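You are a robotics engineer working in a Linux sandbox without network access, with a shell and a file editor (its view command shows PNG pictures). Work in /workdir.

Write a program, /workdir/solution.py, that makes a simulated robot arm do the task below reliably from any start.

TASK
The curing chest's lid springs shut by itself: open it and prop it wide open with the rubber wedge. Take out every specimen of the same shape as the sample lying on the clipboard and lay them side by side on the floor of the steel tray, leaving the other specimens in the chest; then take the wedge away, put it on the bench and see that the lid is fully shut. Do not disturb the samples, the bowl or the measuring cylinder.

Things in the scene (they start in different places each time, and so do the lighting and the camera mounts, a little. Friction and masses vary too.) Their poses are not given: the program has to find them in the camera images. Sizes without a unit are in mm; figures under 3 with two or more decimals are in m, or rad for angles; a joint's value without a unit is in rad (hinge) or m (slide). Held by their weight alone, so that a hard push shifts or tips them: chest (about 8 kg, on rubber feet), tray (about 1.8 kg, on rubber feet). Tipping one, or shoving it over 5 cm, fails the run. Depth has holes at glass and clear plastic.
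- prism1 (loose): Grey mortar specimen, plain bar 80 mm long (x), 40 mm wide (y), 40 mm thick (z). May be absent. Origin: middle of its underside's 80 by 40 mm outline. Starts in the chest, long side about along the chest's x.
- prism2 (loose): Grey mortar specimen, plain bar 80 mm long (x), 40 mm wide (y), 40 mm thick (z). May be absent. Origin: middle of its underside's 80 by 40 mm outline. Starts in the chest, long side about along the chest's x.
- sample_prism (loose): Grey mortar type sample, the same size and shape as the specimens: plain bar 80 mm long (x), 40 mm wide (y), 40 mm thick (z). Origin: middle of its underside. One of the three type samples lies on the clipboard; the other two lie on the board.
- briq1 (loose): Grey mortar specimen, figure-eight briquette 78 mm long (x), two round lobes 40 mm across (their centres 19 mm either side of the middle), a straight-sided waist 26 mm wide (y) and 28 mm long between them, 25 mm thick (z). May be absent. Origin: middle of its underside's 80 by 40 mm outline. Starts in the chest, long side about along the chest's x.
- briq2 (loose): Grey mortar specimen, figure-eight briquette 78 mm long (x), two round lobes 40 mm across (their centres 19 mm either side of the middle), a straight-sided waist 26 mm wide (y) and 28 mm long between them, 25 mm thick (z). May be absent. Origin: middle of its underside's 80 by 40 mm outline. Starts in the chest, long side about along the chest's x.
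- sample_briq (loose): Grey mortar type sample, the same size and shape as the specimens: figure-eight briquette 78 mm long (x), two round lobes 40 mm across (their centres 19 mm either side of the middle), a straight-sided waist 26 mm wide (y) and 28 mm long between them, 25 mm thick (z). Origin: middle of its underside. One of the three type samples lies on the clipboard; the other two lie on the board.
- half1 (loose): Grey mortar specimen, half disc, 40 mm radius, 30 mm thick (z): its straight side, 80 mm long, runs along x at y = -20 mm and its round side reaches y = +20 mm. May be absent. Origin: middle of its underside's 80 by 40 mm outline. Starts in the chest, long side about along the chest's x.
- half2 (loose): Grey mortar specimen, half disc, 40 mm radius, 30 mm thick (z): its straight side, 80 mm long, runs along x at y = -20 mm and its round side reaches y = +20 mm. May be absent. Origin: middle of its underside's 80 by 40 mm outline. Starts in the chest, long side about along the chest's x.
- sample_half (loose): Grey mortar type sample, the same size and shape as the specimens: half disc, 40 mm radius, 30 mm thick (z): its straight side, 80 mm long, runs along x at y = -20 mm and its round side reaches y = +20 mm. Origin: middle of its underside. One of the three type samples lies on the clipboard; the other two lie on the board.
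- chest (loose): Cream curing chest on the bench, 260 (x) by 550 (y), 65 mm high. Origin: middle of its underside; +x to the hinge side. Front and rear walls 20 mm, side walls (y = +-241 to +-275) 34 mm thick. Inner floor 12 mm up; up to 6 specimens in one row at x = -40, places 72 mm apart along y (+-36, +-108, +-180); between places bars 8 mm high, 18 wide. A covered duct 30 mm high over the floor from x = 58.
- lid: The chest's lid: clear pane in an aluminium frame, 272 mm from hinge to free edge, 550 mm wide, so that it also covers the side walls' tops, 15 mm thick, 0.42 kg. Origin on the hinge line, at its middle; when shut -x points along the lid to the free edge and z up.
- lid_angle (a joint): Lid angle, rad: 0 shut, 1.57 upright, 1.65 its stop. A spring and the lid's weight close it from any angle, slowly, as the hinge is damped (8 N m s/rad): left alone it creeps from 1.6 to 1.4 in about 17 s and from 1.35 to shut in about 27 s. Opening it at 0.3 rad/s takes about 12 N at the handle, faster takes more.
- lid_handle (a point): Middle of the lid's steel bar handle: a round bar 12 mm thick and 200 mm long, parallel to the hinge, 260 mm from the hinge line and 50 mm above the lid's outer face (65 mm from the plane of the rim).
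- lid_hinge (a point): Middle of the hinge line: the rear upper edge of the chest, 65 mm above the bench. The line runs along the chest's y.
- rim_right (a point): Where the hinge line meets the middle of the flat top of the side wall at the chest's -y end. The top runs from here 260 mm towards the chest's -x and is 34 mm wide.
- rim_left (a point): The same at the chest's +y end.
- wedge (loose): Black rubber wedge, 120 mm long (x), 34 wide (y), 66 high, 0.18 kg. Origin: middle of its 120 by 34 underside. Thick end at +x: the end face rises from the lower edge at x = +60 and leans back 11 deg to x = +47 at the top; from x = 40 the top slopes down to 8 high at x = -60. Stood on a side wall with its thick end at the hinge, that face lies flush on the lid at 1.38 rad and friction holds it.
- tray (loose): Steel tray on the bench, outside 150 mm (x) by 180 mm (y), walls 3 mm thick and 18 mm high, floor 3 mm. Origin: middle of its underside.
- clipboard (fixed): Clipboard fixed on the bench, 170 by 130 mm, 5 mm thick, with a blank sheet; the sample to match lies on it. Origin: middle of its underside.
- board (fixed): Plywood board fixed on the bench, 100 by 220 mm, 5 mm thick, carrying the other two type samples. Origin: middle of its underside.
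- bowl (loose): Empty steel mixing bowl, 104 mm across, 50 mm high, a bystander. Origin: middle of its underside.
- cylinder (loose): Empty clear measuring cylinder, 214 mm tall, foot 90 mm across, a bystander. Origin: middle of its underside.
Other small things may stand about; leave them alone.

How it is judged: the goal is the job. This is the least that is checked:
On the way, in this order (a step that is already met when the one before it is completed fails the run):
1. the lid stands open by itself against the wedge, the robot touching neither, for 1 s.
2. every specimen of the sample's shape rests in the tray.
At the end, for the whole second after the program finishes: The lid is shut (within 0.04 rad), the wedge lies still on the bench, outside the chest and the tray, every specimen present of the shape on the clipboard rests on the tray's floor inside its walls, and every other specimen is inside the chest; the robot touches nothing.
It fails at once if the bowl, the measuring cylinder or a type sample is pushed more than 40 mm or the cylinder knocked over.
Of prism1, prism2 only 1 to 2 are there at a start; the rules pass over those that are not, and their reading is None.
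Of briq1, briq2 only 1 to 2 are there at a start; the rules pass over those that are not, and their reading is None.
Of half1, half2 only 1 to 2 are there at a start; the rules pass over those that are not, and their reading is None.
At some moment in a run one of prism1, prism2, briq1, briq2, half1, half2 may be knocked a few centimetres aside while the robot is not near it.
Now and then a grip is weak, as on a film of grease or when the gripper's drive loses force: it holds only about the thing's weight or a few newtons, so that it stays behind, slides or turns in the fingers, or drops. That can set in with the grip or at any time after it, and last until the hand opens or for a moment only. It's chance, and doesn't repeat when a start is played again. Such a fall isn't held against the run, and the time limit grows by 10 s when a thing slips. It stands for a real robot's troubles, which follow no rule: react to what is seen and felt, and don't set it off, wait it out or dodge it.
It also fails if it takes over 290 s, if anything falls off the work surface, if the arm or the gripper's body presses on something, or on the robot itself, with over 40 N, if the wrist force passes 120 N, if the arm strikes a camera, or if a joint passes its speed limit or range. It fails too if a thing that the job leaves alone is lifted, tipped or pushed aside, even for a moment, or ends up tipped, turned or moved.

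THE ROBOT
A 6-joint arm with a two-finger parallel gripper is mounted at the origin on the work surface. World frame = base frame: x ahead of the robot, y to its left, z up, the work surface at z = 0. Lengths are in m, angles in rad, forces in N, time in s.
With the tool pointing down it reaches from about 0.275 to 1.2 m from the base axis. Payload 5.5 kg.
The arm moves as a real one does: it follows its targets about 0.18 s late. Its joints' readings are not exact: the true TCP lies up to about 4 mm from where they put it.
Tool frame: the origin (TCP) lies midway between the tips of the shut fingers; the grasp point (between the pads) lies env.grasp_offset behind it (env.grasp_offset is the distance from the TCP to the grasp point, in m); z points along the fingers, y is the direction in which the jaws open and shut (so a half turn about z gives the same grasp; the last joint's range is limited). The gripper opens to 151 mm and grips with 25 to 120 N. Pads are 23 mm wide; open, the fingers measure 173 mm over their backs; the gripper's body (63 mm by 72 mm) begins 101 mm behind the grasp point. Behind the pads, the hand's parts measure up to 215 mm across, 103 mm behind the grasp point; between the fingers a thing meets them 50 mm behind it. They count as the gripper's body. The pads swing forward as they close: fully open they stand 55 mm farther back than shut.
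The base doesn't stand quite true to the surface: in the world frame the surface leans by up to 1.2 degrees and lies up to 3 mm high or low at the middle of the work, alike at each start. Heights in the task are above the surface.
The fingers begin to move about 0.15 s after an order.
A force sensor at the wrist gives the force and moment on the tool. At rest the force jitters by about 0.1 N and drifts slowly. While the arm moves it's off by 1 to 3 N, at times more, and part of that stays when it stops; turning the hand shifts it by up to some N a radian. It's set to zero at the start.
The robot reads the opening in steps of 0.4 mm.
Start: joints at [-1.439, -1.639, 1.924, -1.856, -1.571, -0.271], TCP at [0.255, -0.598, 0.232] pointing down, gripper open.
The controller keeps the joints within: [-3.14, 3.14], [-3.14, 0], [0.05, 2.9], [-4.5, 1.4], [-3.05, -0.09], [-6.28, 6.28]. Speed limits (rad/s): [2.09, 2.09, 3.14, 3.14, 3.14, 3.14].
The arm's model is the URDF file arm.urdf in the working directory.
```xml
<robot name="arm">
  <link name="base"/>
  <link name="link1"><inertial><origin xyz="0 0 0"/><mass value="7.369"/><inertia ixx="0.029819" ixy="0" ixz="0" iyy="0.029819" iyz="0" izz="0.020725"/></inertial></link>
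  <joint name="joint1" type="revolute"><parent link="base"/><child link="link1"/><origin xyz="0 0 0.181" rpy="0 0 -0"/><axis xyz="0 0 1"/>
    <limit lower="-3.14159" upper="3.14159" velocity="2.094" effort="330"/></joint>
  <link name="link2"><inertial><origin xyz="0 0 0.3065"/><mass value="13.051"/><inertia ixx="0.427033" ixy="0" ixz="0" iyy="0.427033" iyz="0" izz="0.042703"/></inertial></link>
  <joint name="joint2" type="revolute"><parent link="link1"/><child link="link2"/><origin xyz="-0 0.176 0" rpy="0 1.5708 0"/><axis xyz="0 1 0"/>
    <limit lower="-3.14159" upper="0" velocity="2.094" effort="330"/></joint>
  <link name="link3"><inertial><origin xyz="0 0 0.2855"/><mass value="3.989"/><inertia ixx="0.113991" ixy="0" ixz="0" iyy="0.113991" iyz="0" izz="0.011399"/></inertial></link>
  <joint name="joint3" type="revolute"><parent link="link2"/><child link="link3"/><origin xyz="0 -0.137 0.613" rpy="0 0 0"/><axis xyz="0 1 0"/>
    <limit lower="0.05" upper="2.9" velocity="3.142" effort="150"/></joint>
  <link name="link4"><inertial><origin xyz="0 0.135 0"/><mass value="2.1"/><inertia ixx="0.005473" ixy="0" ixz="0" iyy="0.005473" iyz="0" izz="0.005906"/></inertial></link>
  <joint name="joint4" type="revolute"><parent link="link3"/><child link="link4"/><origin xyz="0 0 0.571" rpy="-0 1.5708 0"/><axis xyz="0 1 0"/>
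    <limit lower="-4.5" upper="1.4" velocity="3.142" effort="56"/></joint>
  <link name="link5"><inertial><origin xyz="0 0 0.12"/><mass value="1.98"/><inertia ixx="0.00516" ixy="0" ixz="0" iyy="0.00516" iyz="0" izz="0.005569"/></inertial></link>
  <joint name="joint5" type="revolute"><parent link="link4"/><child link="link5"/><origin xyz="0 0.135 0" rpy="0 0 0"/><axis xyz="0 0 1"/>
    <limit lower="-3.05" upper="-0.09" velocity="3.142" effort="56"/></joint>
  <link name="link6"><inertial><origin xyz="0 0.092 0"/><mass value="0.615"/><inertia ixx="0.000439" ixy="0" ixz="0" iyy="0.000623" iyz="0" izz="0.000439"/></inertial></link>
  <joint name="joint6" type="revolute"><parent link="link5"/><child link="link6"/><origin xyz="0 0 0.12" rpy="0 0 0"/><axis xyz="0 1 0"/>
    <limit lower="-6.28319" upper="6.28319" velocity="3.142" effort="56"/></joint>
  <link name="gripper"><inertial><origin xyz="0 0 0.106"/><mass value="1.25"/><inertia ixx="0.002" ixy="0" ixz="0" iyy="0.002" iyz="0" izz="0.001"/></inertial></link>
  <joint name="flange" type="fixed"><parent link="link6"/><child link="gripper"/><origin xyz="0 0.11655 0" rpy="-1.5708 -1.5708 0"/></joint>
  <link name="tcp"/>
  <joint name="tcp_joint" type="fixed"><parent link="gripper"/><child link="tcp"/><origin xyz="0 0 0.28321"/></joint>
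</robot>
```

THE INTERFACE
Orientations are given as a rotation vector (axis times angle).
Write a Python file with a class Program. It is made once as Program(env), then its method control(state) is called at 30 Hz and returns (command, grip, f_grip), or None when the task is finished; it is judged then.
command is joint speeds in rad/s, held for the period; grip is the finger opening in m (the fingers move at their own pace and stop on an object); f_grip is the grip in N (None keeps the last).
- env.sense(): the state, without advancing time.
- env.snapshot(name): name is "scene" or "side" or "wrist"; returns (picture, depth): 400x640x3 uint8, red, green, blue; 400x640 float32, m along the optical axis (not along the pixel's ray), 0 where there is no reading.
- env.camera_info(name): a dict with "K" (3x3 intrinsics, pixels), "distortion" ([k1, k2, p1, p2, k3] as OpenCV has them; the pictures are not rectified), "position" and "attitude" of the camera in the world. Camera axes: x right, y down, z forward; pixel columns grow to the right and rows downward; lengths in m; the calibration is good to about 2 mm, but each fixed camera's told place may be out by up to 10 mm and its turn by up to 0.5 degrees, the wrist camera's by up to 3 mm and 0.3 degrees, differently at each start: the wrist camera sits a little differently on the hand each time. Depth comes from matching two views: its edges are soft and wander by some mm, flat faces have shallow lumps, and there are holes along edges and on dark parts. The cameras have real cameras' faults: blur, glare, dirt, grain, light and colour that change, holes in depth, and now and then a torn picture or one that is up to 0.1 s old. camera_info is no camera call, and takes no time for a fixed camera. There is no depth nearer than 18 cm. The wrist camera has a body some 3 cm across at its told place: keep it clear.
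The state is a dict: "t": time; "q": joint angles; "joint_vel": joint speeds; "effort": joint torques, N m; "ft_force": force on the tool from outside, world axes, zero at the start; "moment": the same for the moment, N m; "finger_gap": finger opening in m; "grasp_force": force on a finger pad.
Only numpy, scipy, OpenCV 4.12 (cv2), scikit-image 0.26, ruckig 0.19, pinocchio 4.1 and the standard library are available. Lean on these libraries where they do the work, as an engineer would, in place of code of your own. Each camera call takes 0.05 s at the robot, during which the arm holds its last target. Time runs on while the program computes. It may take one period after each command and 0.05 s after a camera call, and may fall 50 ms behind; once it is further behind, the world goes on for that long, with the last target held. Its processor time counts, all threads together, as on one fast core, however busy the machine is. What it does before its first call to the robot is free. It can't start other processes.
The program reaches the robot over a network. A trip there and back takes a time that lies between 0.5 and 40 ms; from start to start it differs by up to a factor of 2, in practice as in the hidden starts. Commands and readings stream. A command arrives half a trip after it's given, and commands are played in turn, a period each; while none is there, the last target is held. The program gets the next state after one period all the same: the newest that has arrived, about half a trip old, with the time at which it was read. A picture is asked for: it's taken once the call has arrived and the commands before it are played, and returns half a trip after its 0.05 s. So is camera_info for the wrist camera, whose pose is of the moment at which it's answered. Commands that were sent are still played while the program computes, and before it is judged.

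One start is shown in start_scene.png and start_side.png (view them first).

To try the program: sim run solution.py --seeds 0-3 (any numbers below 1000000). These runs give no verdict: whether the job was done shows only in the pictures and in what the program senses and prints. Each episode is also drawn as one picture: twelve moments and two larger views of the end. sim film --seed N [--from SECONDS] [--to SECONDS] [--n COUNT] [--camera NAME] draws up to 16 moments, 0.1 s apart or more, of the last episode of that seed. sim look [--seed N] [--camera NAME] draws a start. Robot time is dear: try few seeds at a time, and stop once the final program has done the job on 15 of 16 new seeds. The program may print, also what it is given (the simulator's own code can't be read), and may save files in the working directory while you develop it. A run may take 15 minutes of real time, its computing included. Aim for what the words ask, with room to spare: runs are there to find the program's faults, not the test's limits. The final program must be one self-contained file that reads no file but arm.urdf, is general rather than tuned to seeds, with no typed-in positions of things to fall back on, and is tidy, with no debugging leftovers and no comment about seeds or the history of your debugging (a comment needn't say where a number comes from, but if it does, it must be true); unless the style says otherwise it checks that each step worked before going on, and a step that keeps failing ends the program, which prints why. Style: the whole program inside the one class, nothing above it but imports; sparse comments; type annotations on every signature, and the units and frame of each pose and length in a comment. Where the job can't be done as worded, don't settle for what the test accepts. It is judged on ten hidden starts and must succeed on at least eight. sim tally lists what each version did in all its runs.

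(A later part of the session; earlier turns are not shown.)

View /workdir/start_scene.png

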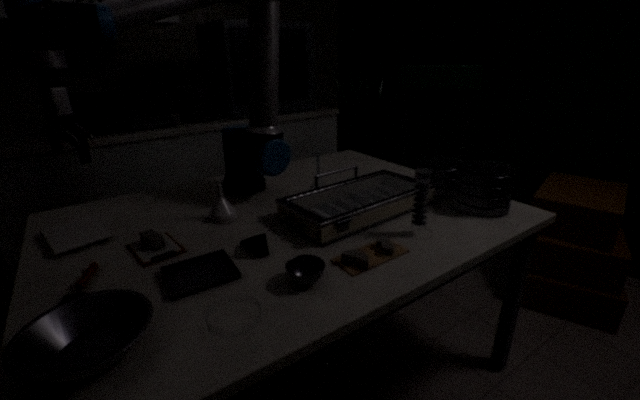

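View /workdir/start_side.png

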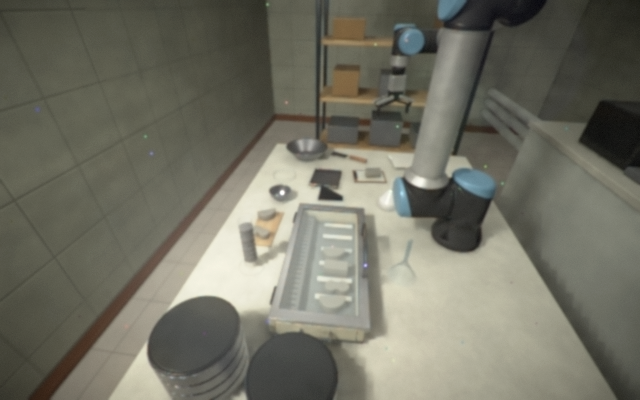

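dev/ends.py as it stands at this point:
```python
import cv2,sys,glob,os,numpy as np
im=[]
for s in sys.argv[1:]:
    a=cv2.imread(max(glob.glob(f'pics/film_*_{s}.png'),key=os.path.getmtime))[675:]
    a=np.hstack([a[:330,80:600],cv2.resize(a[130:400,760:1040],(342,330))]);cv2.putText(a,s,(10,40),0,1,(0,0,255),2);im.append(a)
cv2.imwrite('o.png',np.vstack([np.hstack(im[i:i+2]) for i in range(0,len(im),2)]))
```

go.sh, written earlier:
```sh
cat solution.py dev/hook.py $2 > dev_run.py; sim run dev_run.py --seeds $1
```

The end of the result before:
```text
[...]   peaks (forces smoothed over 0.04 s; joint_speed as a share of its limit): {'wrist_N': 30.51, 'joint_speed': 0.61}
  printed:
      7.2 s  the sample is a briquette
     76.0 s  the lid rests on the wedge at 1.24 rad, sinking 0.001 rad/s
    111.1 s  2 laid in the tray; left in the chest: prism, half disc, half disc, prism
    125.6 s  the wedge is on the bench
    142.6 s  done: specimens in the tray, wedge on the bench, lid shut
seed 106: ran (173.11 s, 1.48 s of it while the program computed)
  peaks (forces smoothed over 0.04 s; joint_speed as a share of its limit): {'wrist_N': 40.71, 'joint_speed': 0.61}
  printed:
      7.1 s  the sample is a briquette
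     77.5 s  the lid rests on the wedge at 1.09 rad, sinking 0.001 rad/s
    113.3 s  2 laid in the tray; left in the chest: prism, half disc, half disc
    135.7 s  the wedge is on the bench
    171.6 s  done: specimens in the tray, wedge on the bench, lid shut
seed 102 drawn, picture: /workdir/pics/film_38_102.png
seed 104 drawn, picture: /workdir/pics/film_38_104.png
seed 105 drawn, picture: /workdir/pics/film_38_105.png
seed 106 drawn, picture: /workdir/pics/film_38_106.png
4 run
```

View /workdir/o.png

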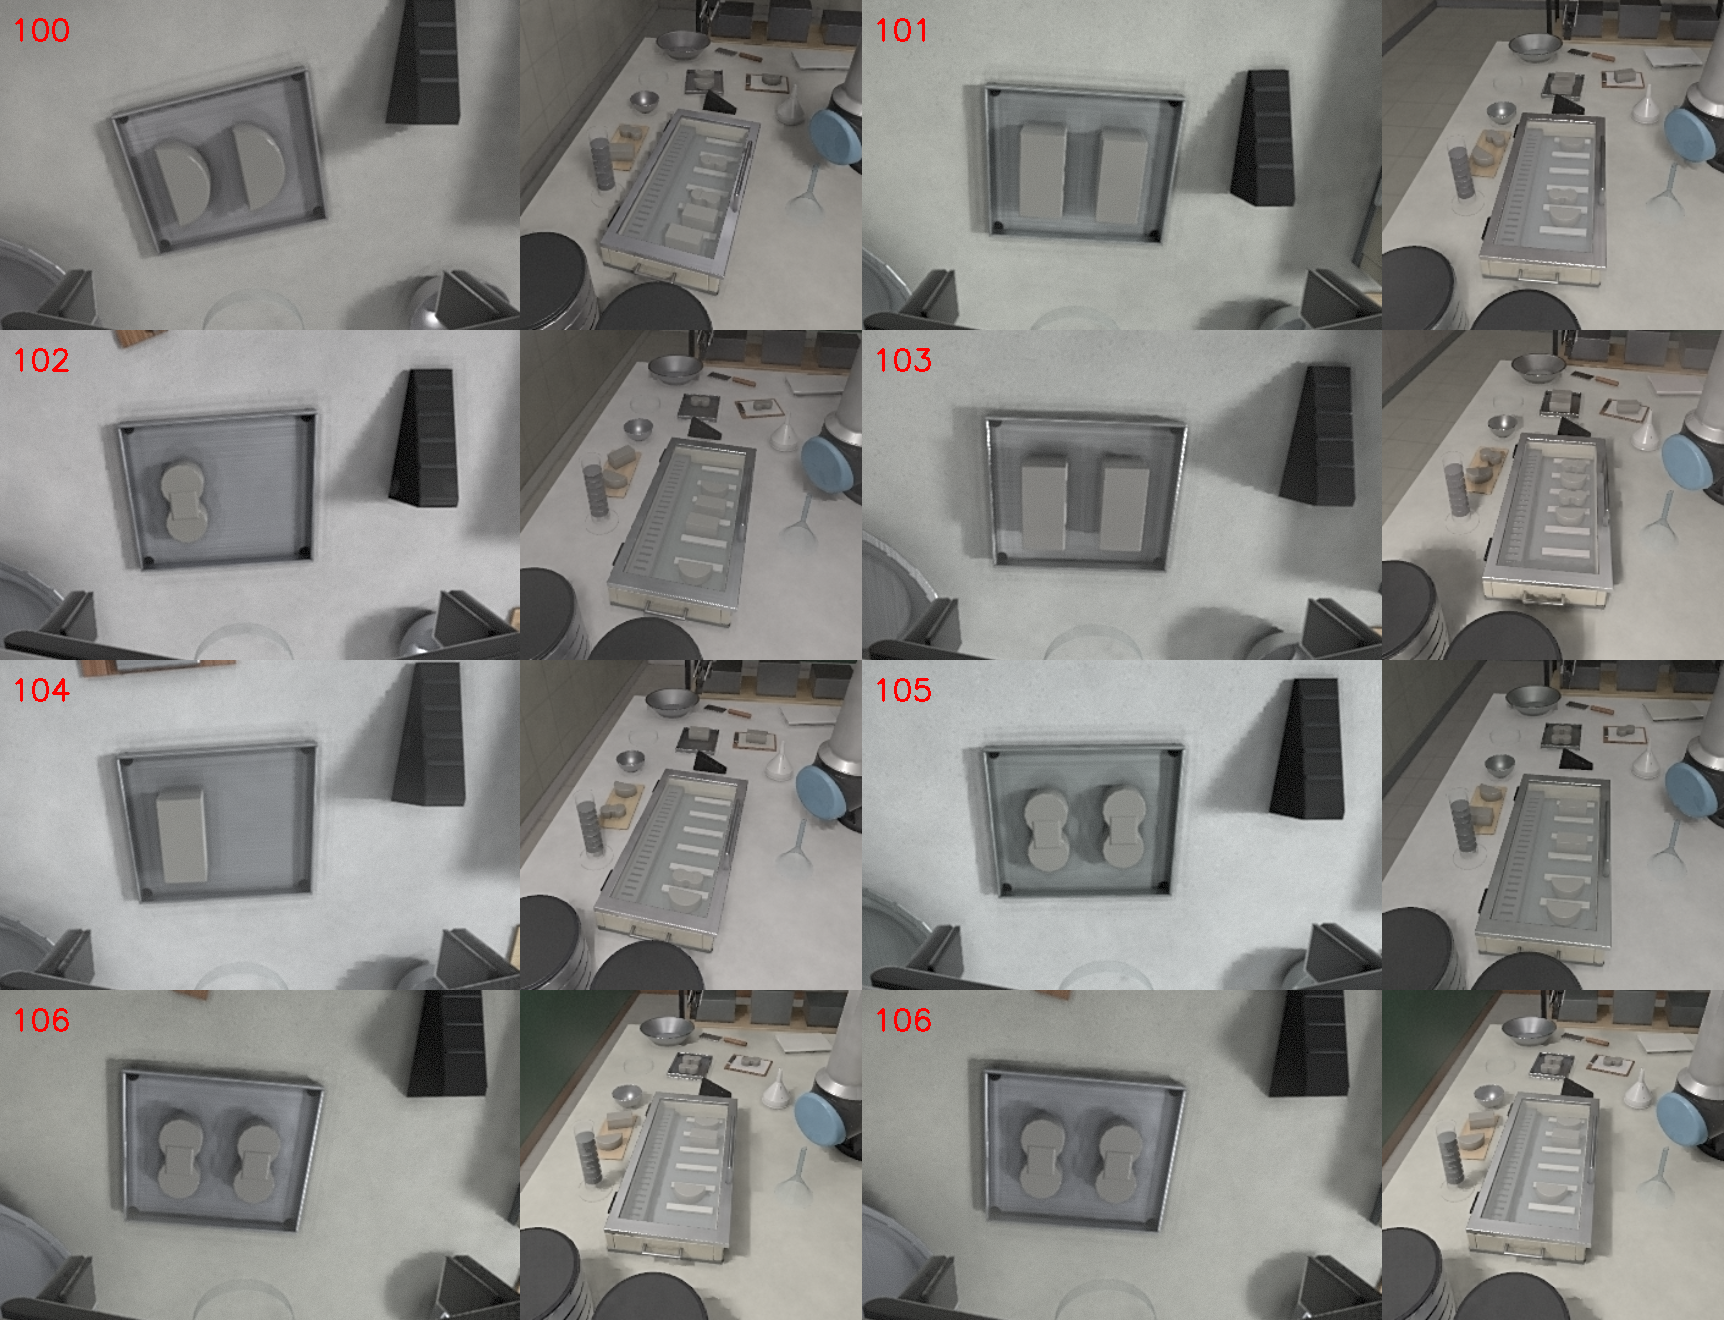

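```bash
cd /workdir; sim run solution.py --seeds 107-110 | tee b1.txt; [ $(grep -c 'done:' b1.txt) = 4 ] && sim run solution.py --seeds 111-114 && python3 dev/ends.py 107 108 109 110 111 112 113 114
```

```text
seed 107: ran (193.46 s, 2.48 s of it while the program computed)
  peaks (forces smoothed over 0.04 s; joint_speed as a share of its limit): {'wrist_N': 36.33, 'joint_speed': 0.61}
  printed:
      7.2 s  the sample is a prism
     74.3 s  the lid rests on the wedge at 0.99 rad, sinking 0.001 rad/s
     81.4 s  the specimen stayed behind or fell
    109.4 s  the specimen stayed behind or fell
    133.2 s  2 laid in the tray; left in the chest: half disc, briquette, half disc
    155.9 s  the wedge is on the bench
    192.0 s  done: specimens in the tray, wedge on the bench, lid shut
seed 108: ran (120.67 s, 1.42 s of it while the program computed)
  peaks (forces smoothed over 0.04 s; joint_speed as a share of its limit): {'wrist_N': 32.24, 'joint_speed': 0.61}
  printed:
      7.2 s  the sample is a prism
     65.5 s  the lid rests on the wedge at 1.30 rad, sinking 0.001 rad/s
     85.1 s  1 laid in the tray; left in the chest: half disc, briquette, half disc
     99.5 s  the wedge is on the bench
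    119.2 s  done: specimens in the tray, wedge on the bench, lid shut
seed 109: ran (139.22 s, 1.28 s of it while the program computed)
  peaks (forces smoothed over 0.04 s; joint_speed as a share of its limit): {'wrist_N': 30.07, 'joint_speed': 0.61}
  printed:
      7.3 s  the sample is a prism
     30.1 s  the wedge slipped
     31.2 s  the wedge is not at its seat
     88.3 s  the lid rests on the wedge at 1.20 rad, sinking 0.001 rad/s
    106.8 s  1 laid in the tray; left in the chest: briquette, half disc, half disc
    121.9 s  the wedge is on the bench
    137.8 s  done: specimens in the tray, wedge on the bench, lid shut
seed 110: ran (153.88 s, 1.34 s of it while the program computed)
  peaks (forces smoothed over 0.04 s; joint_speed as a share of its limit): {'wrist_N': 33.64, 'joint_speed': 0.61}
  printed:
      7.2 s  the sample is a prism
     75.1 s  the lid rests on the wedge at 1.03 rad, sinking 0.000 rad/s
     93.6 s  1 laid in the tray; left in the chest: half disc, half disc, briquette, briquette
    116.4 s  the wedge is on the bench
    152.4 s  done: specimens in the tray, wedge on the bench, lid shut
seed 107 drawn, picture: /workdir/pics/film_42_107.png
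seed 108 drawn, picture: /workdir/pics/film_42_108.png
seed 109 drawn, picture: /workdir/pics/film_42_109.png
seed 110 drawn, picture: /workdir/pics/film_42_110.png
4 run
seed 111: ran (167.24 s, 1.72 s of it while the program computed)
  peaks (forces smoothed over 0.04 s; joint_speed as a share of its limit): {'wrist_N': 30.95, 'joint_speed': 0.61}
  printed:
      7.3 s  the sample is a half disc
     73.0 s  the lid rests on the wedge at 1.15 rad, sinking 0.001 rad/s
    107.4 s  2 laid in the tray; left in the chest: prism, briquette
    129.7 s  the wedge is on the bench
    165.8 s  done: specimens in the tray, wedge on the bench, lid shut
seed 112: ran (158.5 s, 1.09 s of it while the program computed)
  peaks (forces smoothed over 0.04 s; joint_speed as a share of its limit): {'wrist_N': 36.03, 'joint_speed': 0.61}
  printed:
      7.2 s  the sample is a half disc
     78.2 s  the lid rests on the wedge at 1.03 rad, sinking 0.000 rad/s
     97.7 s  1 laid in the tray; left in the chest: briquette, prism
    120.8 s  the wedge is on the bench
    157.1 s  done: specimens in the tray, wedge on the bench, lid shut
seed 113: ran (173.73 s, 1.65 s of it while the program computed)
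  peaks (forces smoothed over 0.04 s; joint_speed as a share of its limit): {'wrist_N': 26.8, 'joint_speed': 0.61}
  printed:
      7.2 s  the sample is a half disc
     77.1 s  the lid rests on the wedge at 1.01 rad, sinking 0.001 rad/s
    113.3 s  2 laid in the tray; left in the chest: prism, briquette, briquette
    136.4 s  the wedge is on the bench
    172.3 s  done: specimens in the tray, wedge on the bench, lid shut
seed 114: ran (119.71 s, 1.08 s of it while the program computed)
  peaks (forces smoothed over 0.04 s; joint_speed as a share of its limit): {'wrist_N': 30.27, 'joint_speed': 0.61}
  printed:
      7.2 s  the sample is a briquette
     68.3 s  the lid rests on the wedge at 1.29 rad, sinking 0.001 rad/s
     85.9 s  1 laid in the tray; left in the chest: half disc, prism
     99.7 s  the wedge is on the bench
    118.2 s  done: specimens in the tray, wedge on the bench, lid shut
seed 111 drawn, picture: /workdir/pics/film_46_111.png
seed 112 drawn, picture: /workdir/pics/film_46_112.png
seed 113 drawn, picture: /workdir/pics/film_46_113.png
seed 114 drawn, picture: /workdir/pics/film_46_114.png
4 run
```

View /workdir/o.png

```bash
cd /workdir; sim film --seed 107 --from 76 --to 112 --n 12 --camera side | tee l.txt; cp $(awk '{print $NF}' l.txt) o2.png
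```

View /workdir/o2.png

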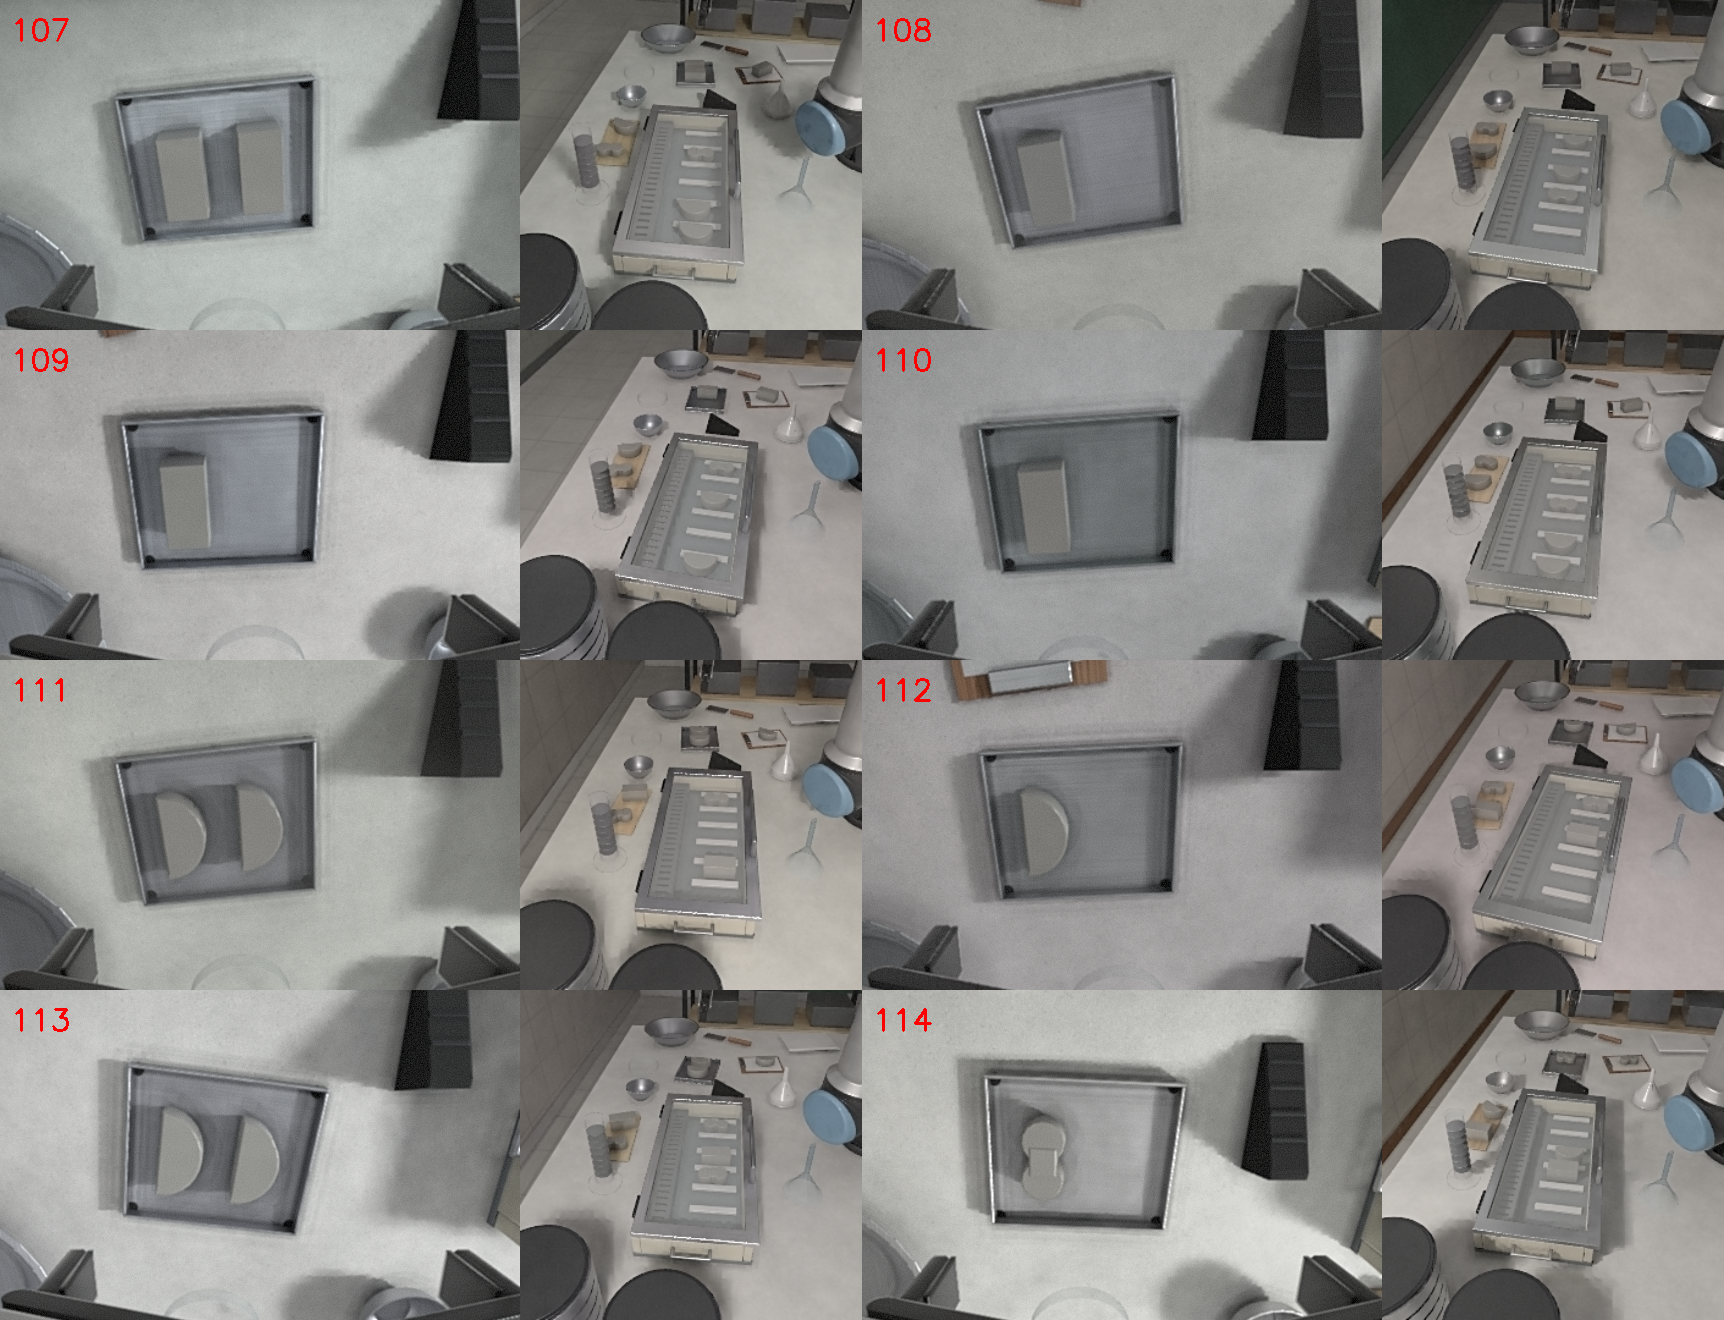

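```text
picture: /workdir/pics/part_1_107.png
```

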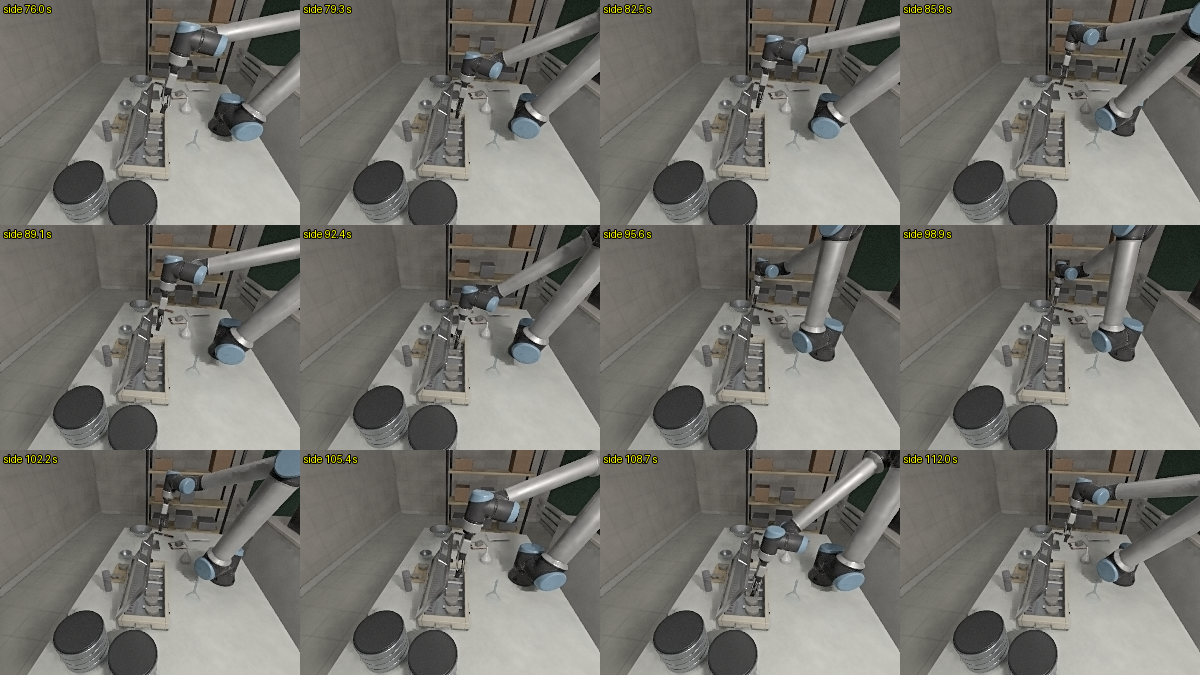

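```bash
cd /workdir; cat > dev/exp.py <<'E'

Base3=Program
class Program(Base3):
    def watch(s,n):
        o=[]
        for i in range(n):
            o.append('%.0f:%.3f'%(s.state['t'],s.lid_angle())); yield from s.wait(1.4)
        print(' '.join(o))
    def run(s):
        yield from s.survey(); yield from s.open_lid(); yield from s.seat_wedge(); s.propped=True
        yield from s.watch(8)
        yield from s.check_seat(); hold=s.wedge_hold(.42); seat=s.wedge_seat()
        yield from s.pick(s.wedge@hold,.058,.034)
        yield from s.move(s.raised(s.tcp(),.002))
        hit=yield from s.feel(s.pose(.025*seat[:3,0])@s.tcp(),.002,18.)
        print('home',hit,s.state['ft_force'])
        yield from s.feel(s.raised(s.tcp(),-.008),.004,8.)
        print('held'); yield from s.watch(3)
        yield from s.let_go(.058); print('released'); yield from s.watch(8)
E
sh dev/go.sh 107 dev/exp.py
```

```text
seed 107: ran (76.68 s, 0.53 s of it while the program computed)
  peaks (forces smoothed over 0.04 s; joint_speed as a share of its limit): {'wrist_N': 34.02, 'joint_speed': 0.61}
  printed:
    data/r7e6e6f
      1.8 s    v1 wedge 0.86 [ 456.1 -182.    -0.1   -4.    -0.6   -0. ]
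      7.3 s  the sample is a prism
     13.2 s    v10 wedge 0.95 [ -94.2 -394.2    0.1   -8.5   -0.1   -0. ]
    35:1.455 37:1.436 38:1.414 40:1.391 41:1.369 43:1.344 44:1.335 46:1.316
    home True [-10.7987  -0.9878   4.9074]
    held
    58:1.365 60:1.363 61:1.364
    released
    64:1.354 65:1.341 67:1.326 68:1.308 70:1.287 71:1.265 72:1.247 74:1.226
    shift [ 0.0001 -0.0002  0.    ] bench [ 0.   0.   2.2  0.   0.  -0.7] chest [525.8 218.9   0.    3.7  -0.    0. ] tray [ 573.9 -396.8    0.     9.2   -0.     0. ]
    lid 11:-0.019 13:-0.021 15:-0.021 24:1.569 35:1.455 37:1.436 43:1.344 58:1.365 60:1.363 61:1.364 64:1.354 70:1.287
seed 107 drawn, picture: /workdir/pics/film_47_107.png
1 run
```

```bash
cd /workdir; sim run solution.py --seeds 115-117; sim run solution.py --seeds 118-119; python3 dev/ends.py 115 116 117 118 119 119; sim tally solution.py | tail -30; grep -nE 'DEV|seed|todo"|pickle' solution.py; awk 'length>120' solution.py; python3 - <<'E'
import ast
t=ast.parse(open('solution.py').read())
print([type(n).__name__ for n in t.body if not isinstance(n,(ast.Import,ast.ImportFrom))],
 [f.name for f in ast.walk(t) if isinstance(f,ast.FunctionDef) and (f.returns is None or any(a.annotation is None and a.arg!='self' for a in f.args.args))])
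E
```

View /workdir/o.png

```text
seed 115: ran (115.37 s, 0.82 s of it while the program computed)
  peaks (forces smoothed over 0.04 s; joint_speed as a share of its limit): {'wrist_N': 32.19, 'joint_speed': 0.61}
  printed:
      7.2 s  the sample is a briquette
     62.4 s  the lid rests on the wedge at 1.28 rad, sinking 0.001 rad/s
     80.4 s  1 laid in the tray; left in the chest: prism, half disc
     94.3 s  the wedge is on the bench
    114.0 s  done: specimens in the tray, wedge on the bench, lid shut
seed 116: ran (132.13 s, 1.43 s of it while the program computed)
  peaks (forces smoothed over 0.04 s; joint_speed as a share of its limit): {'wrist_N': 35.59, 'joint_speed': 0.61}
  printed:
      7.1 s  the sample is a half disc
     61.7 s  the lid rests on the wedge at 1.29 rad, sinking 0.001 rad/s
     96.8 s  2 laid in the tray; left in the chest: briquette, prism, briquette
    110.8 s  the wedge is on the bench
    130.6 s  done: specimens in the tray, wedge on the bench, lid shut
seed 117: ran (172.85 s, 1.17 s of it while the program computed)
  peaks (forces smoothed over 0.04 s; joint_speed as a share of its limit): {'wrist_N': 26.13, 'joint_speed': 0.61}
  printed:
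      7.2 s  the sample is a half disc
     30.0 s  the wedge slipped
     31.1 s  the wedge is not at its seat
     93.5 s  the lid rests on the wedge at 1.07 rad, sinking 0.001 rad/s
    112.9 s  1 laid in the tray; left in the chest: briquette, briquette, prism
    135.5 s  the wedge is on the bench
    171.4 s  done: specimens in the tray, wedge on the bench, lid shut
seed 115 drawn, picture: /workdir/pics/film_50_115.png
seed 116 drawn, picture: /workdir/pics/film_50_116.png
seed 117 drawn, picture: /workdir/pics/film_50_117.png
3 run
seed 118: ran (106.43 s, 1.54 s of it while the program computed)
  peaks (forces smoothed over 0.04 s; joint_speed as a share of its limit): {'wrist_N': 33.05, 'joint_speed': 0.61}
  printed:
      7.1 s  the sample is a prism
     49.1 s  the lid rests on the wedge at 1.34 rad, sinking 0.001 rad/s
     67.2 s  1 laid in the tray; left in the chest: briquette, half disc, briquette
     81.4 s  the wedge is on the bench
    105.0 s  done: specimens in the tray, wedge on the bench, lid shut
seed 119: ran (174.73 s, 1.44 s of it while the program computed)
  peaks (forces smoothed over 0.04 s; joint_speed as a share of its limit): {'wrist_N': 28.25, 'joint_speed': 0.61}
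  printed:
      7.2 s  the sample is a briquette
     78.1 s  the lid rests on the wedge at 1.04 rad, sinking 0.000 rad/s
    114.4 s  2 laid in the tray; left in the chest: half disc, prism, half disc
    137.2 s  the wedge is on the bench
    173.3 s  done: specimens in the tray, wedge on the bench, lid shut
seed 118 drawn, picture: /workdir/pics/film_52_118.png
seed 119 drawn, picture: /workdir/pics/film_52_119.png
2 run
versions 1-2: 5 runs
version 3, dev_run.py: 1 runs, on seeds 3; peak wrist force 36 N, highest fall 0 mm, largest shift of a thing to be left alone 0 mm
version 4, dev_run.py: 2 runs, on seeds 4-5; peak wrist force 50 N, highest fall 0 mm, largest shift of a thing to be left alone 0 mm
version 5, dev_run.py: 2 runs, on seeds 4-5; peak wrist force 151 N, highest fall 0 mm, largest shift of a thing to be left alone 0 mm
version 6, dev_run.py: 4 runs, on seeds 5-8; peak wrist force 38 N, highest fall 0 mm, largest shift of a thing to be left alone 0 mm
version 7, dev_run.py: 4 runs, on seeds 7-10; peak wrist force 37 N, highest fall 0 mm, largest shift of a thing to be left alone 0 mm
version 8, dev_run.py: 3 runs, on seeds 8,11-12; peak wrist force 32 N, highest fall 0 mm, largest shift of a thing to be left alone 0 mm
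version 9, dev_run.py: 3 runs, on seeds 5,7,12; peak wrist force 45 N, highest fall 67 mm, largest shift of a thing to be left alone 0 mm
version 10, dev_run.py: 3 runs, on seeds 5,7,12; peak wrist force 2 N, highest fall 0 mm, largest shift of a thing to be left alone 0 mm
version 11, dev_run.py: 3 runs, on seeds 5,7,12; peak wrist force 43 N, highest fall 41 mm, largest shift of a thing to be left alone 0 mm
version 12, solution.py: 4 runs, on seeds 100-103; peak wrist force 32 N, highest fall 0 mm, largest shift of a thing to be left alone 0 mm
version 13, solution.py as it stands: 17 runs, on seeds 102,104-119; peak wrist force 41 N, highest fall 0 mm, largest shift of a thing to be left alone 0 mm
version 14, dev_run.py: 1 runs, on seeds 107; peak wrist force 34 N, highest fall 0 mm, largest shift of a thing to be left alone 0 mm
['ClassDef'] []
```

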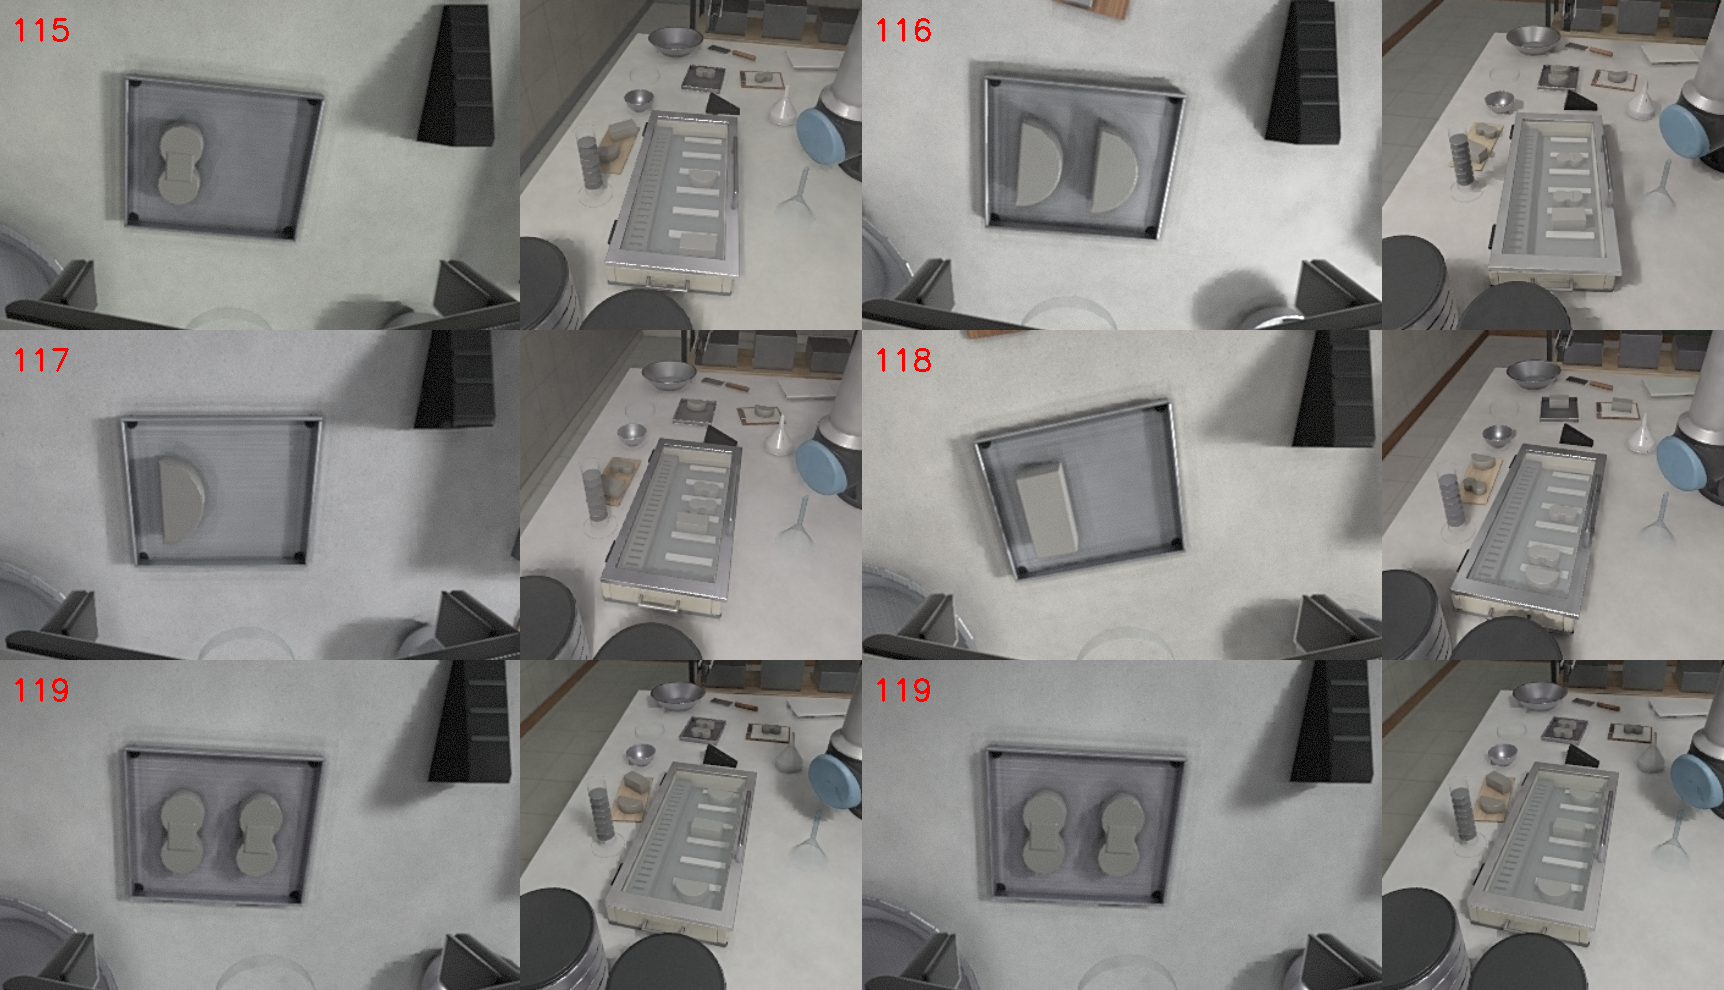

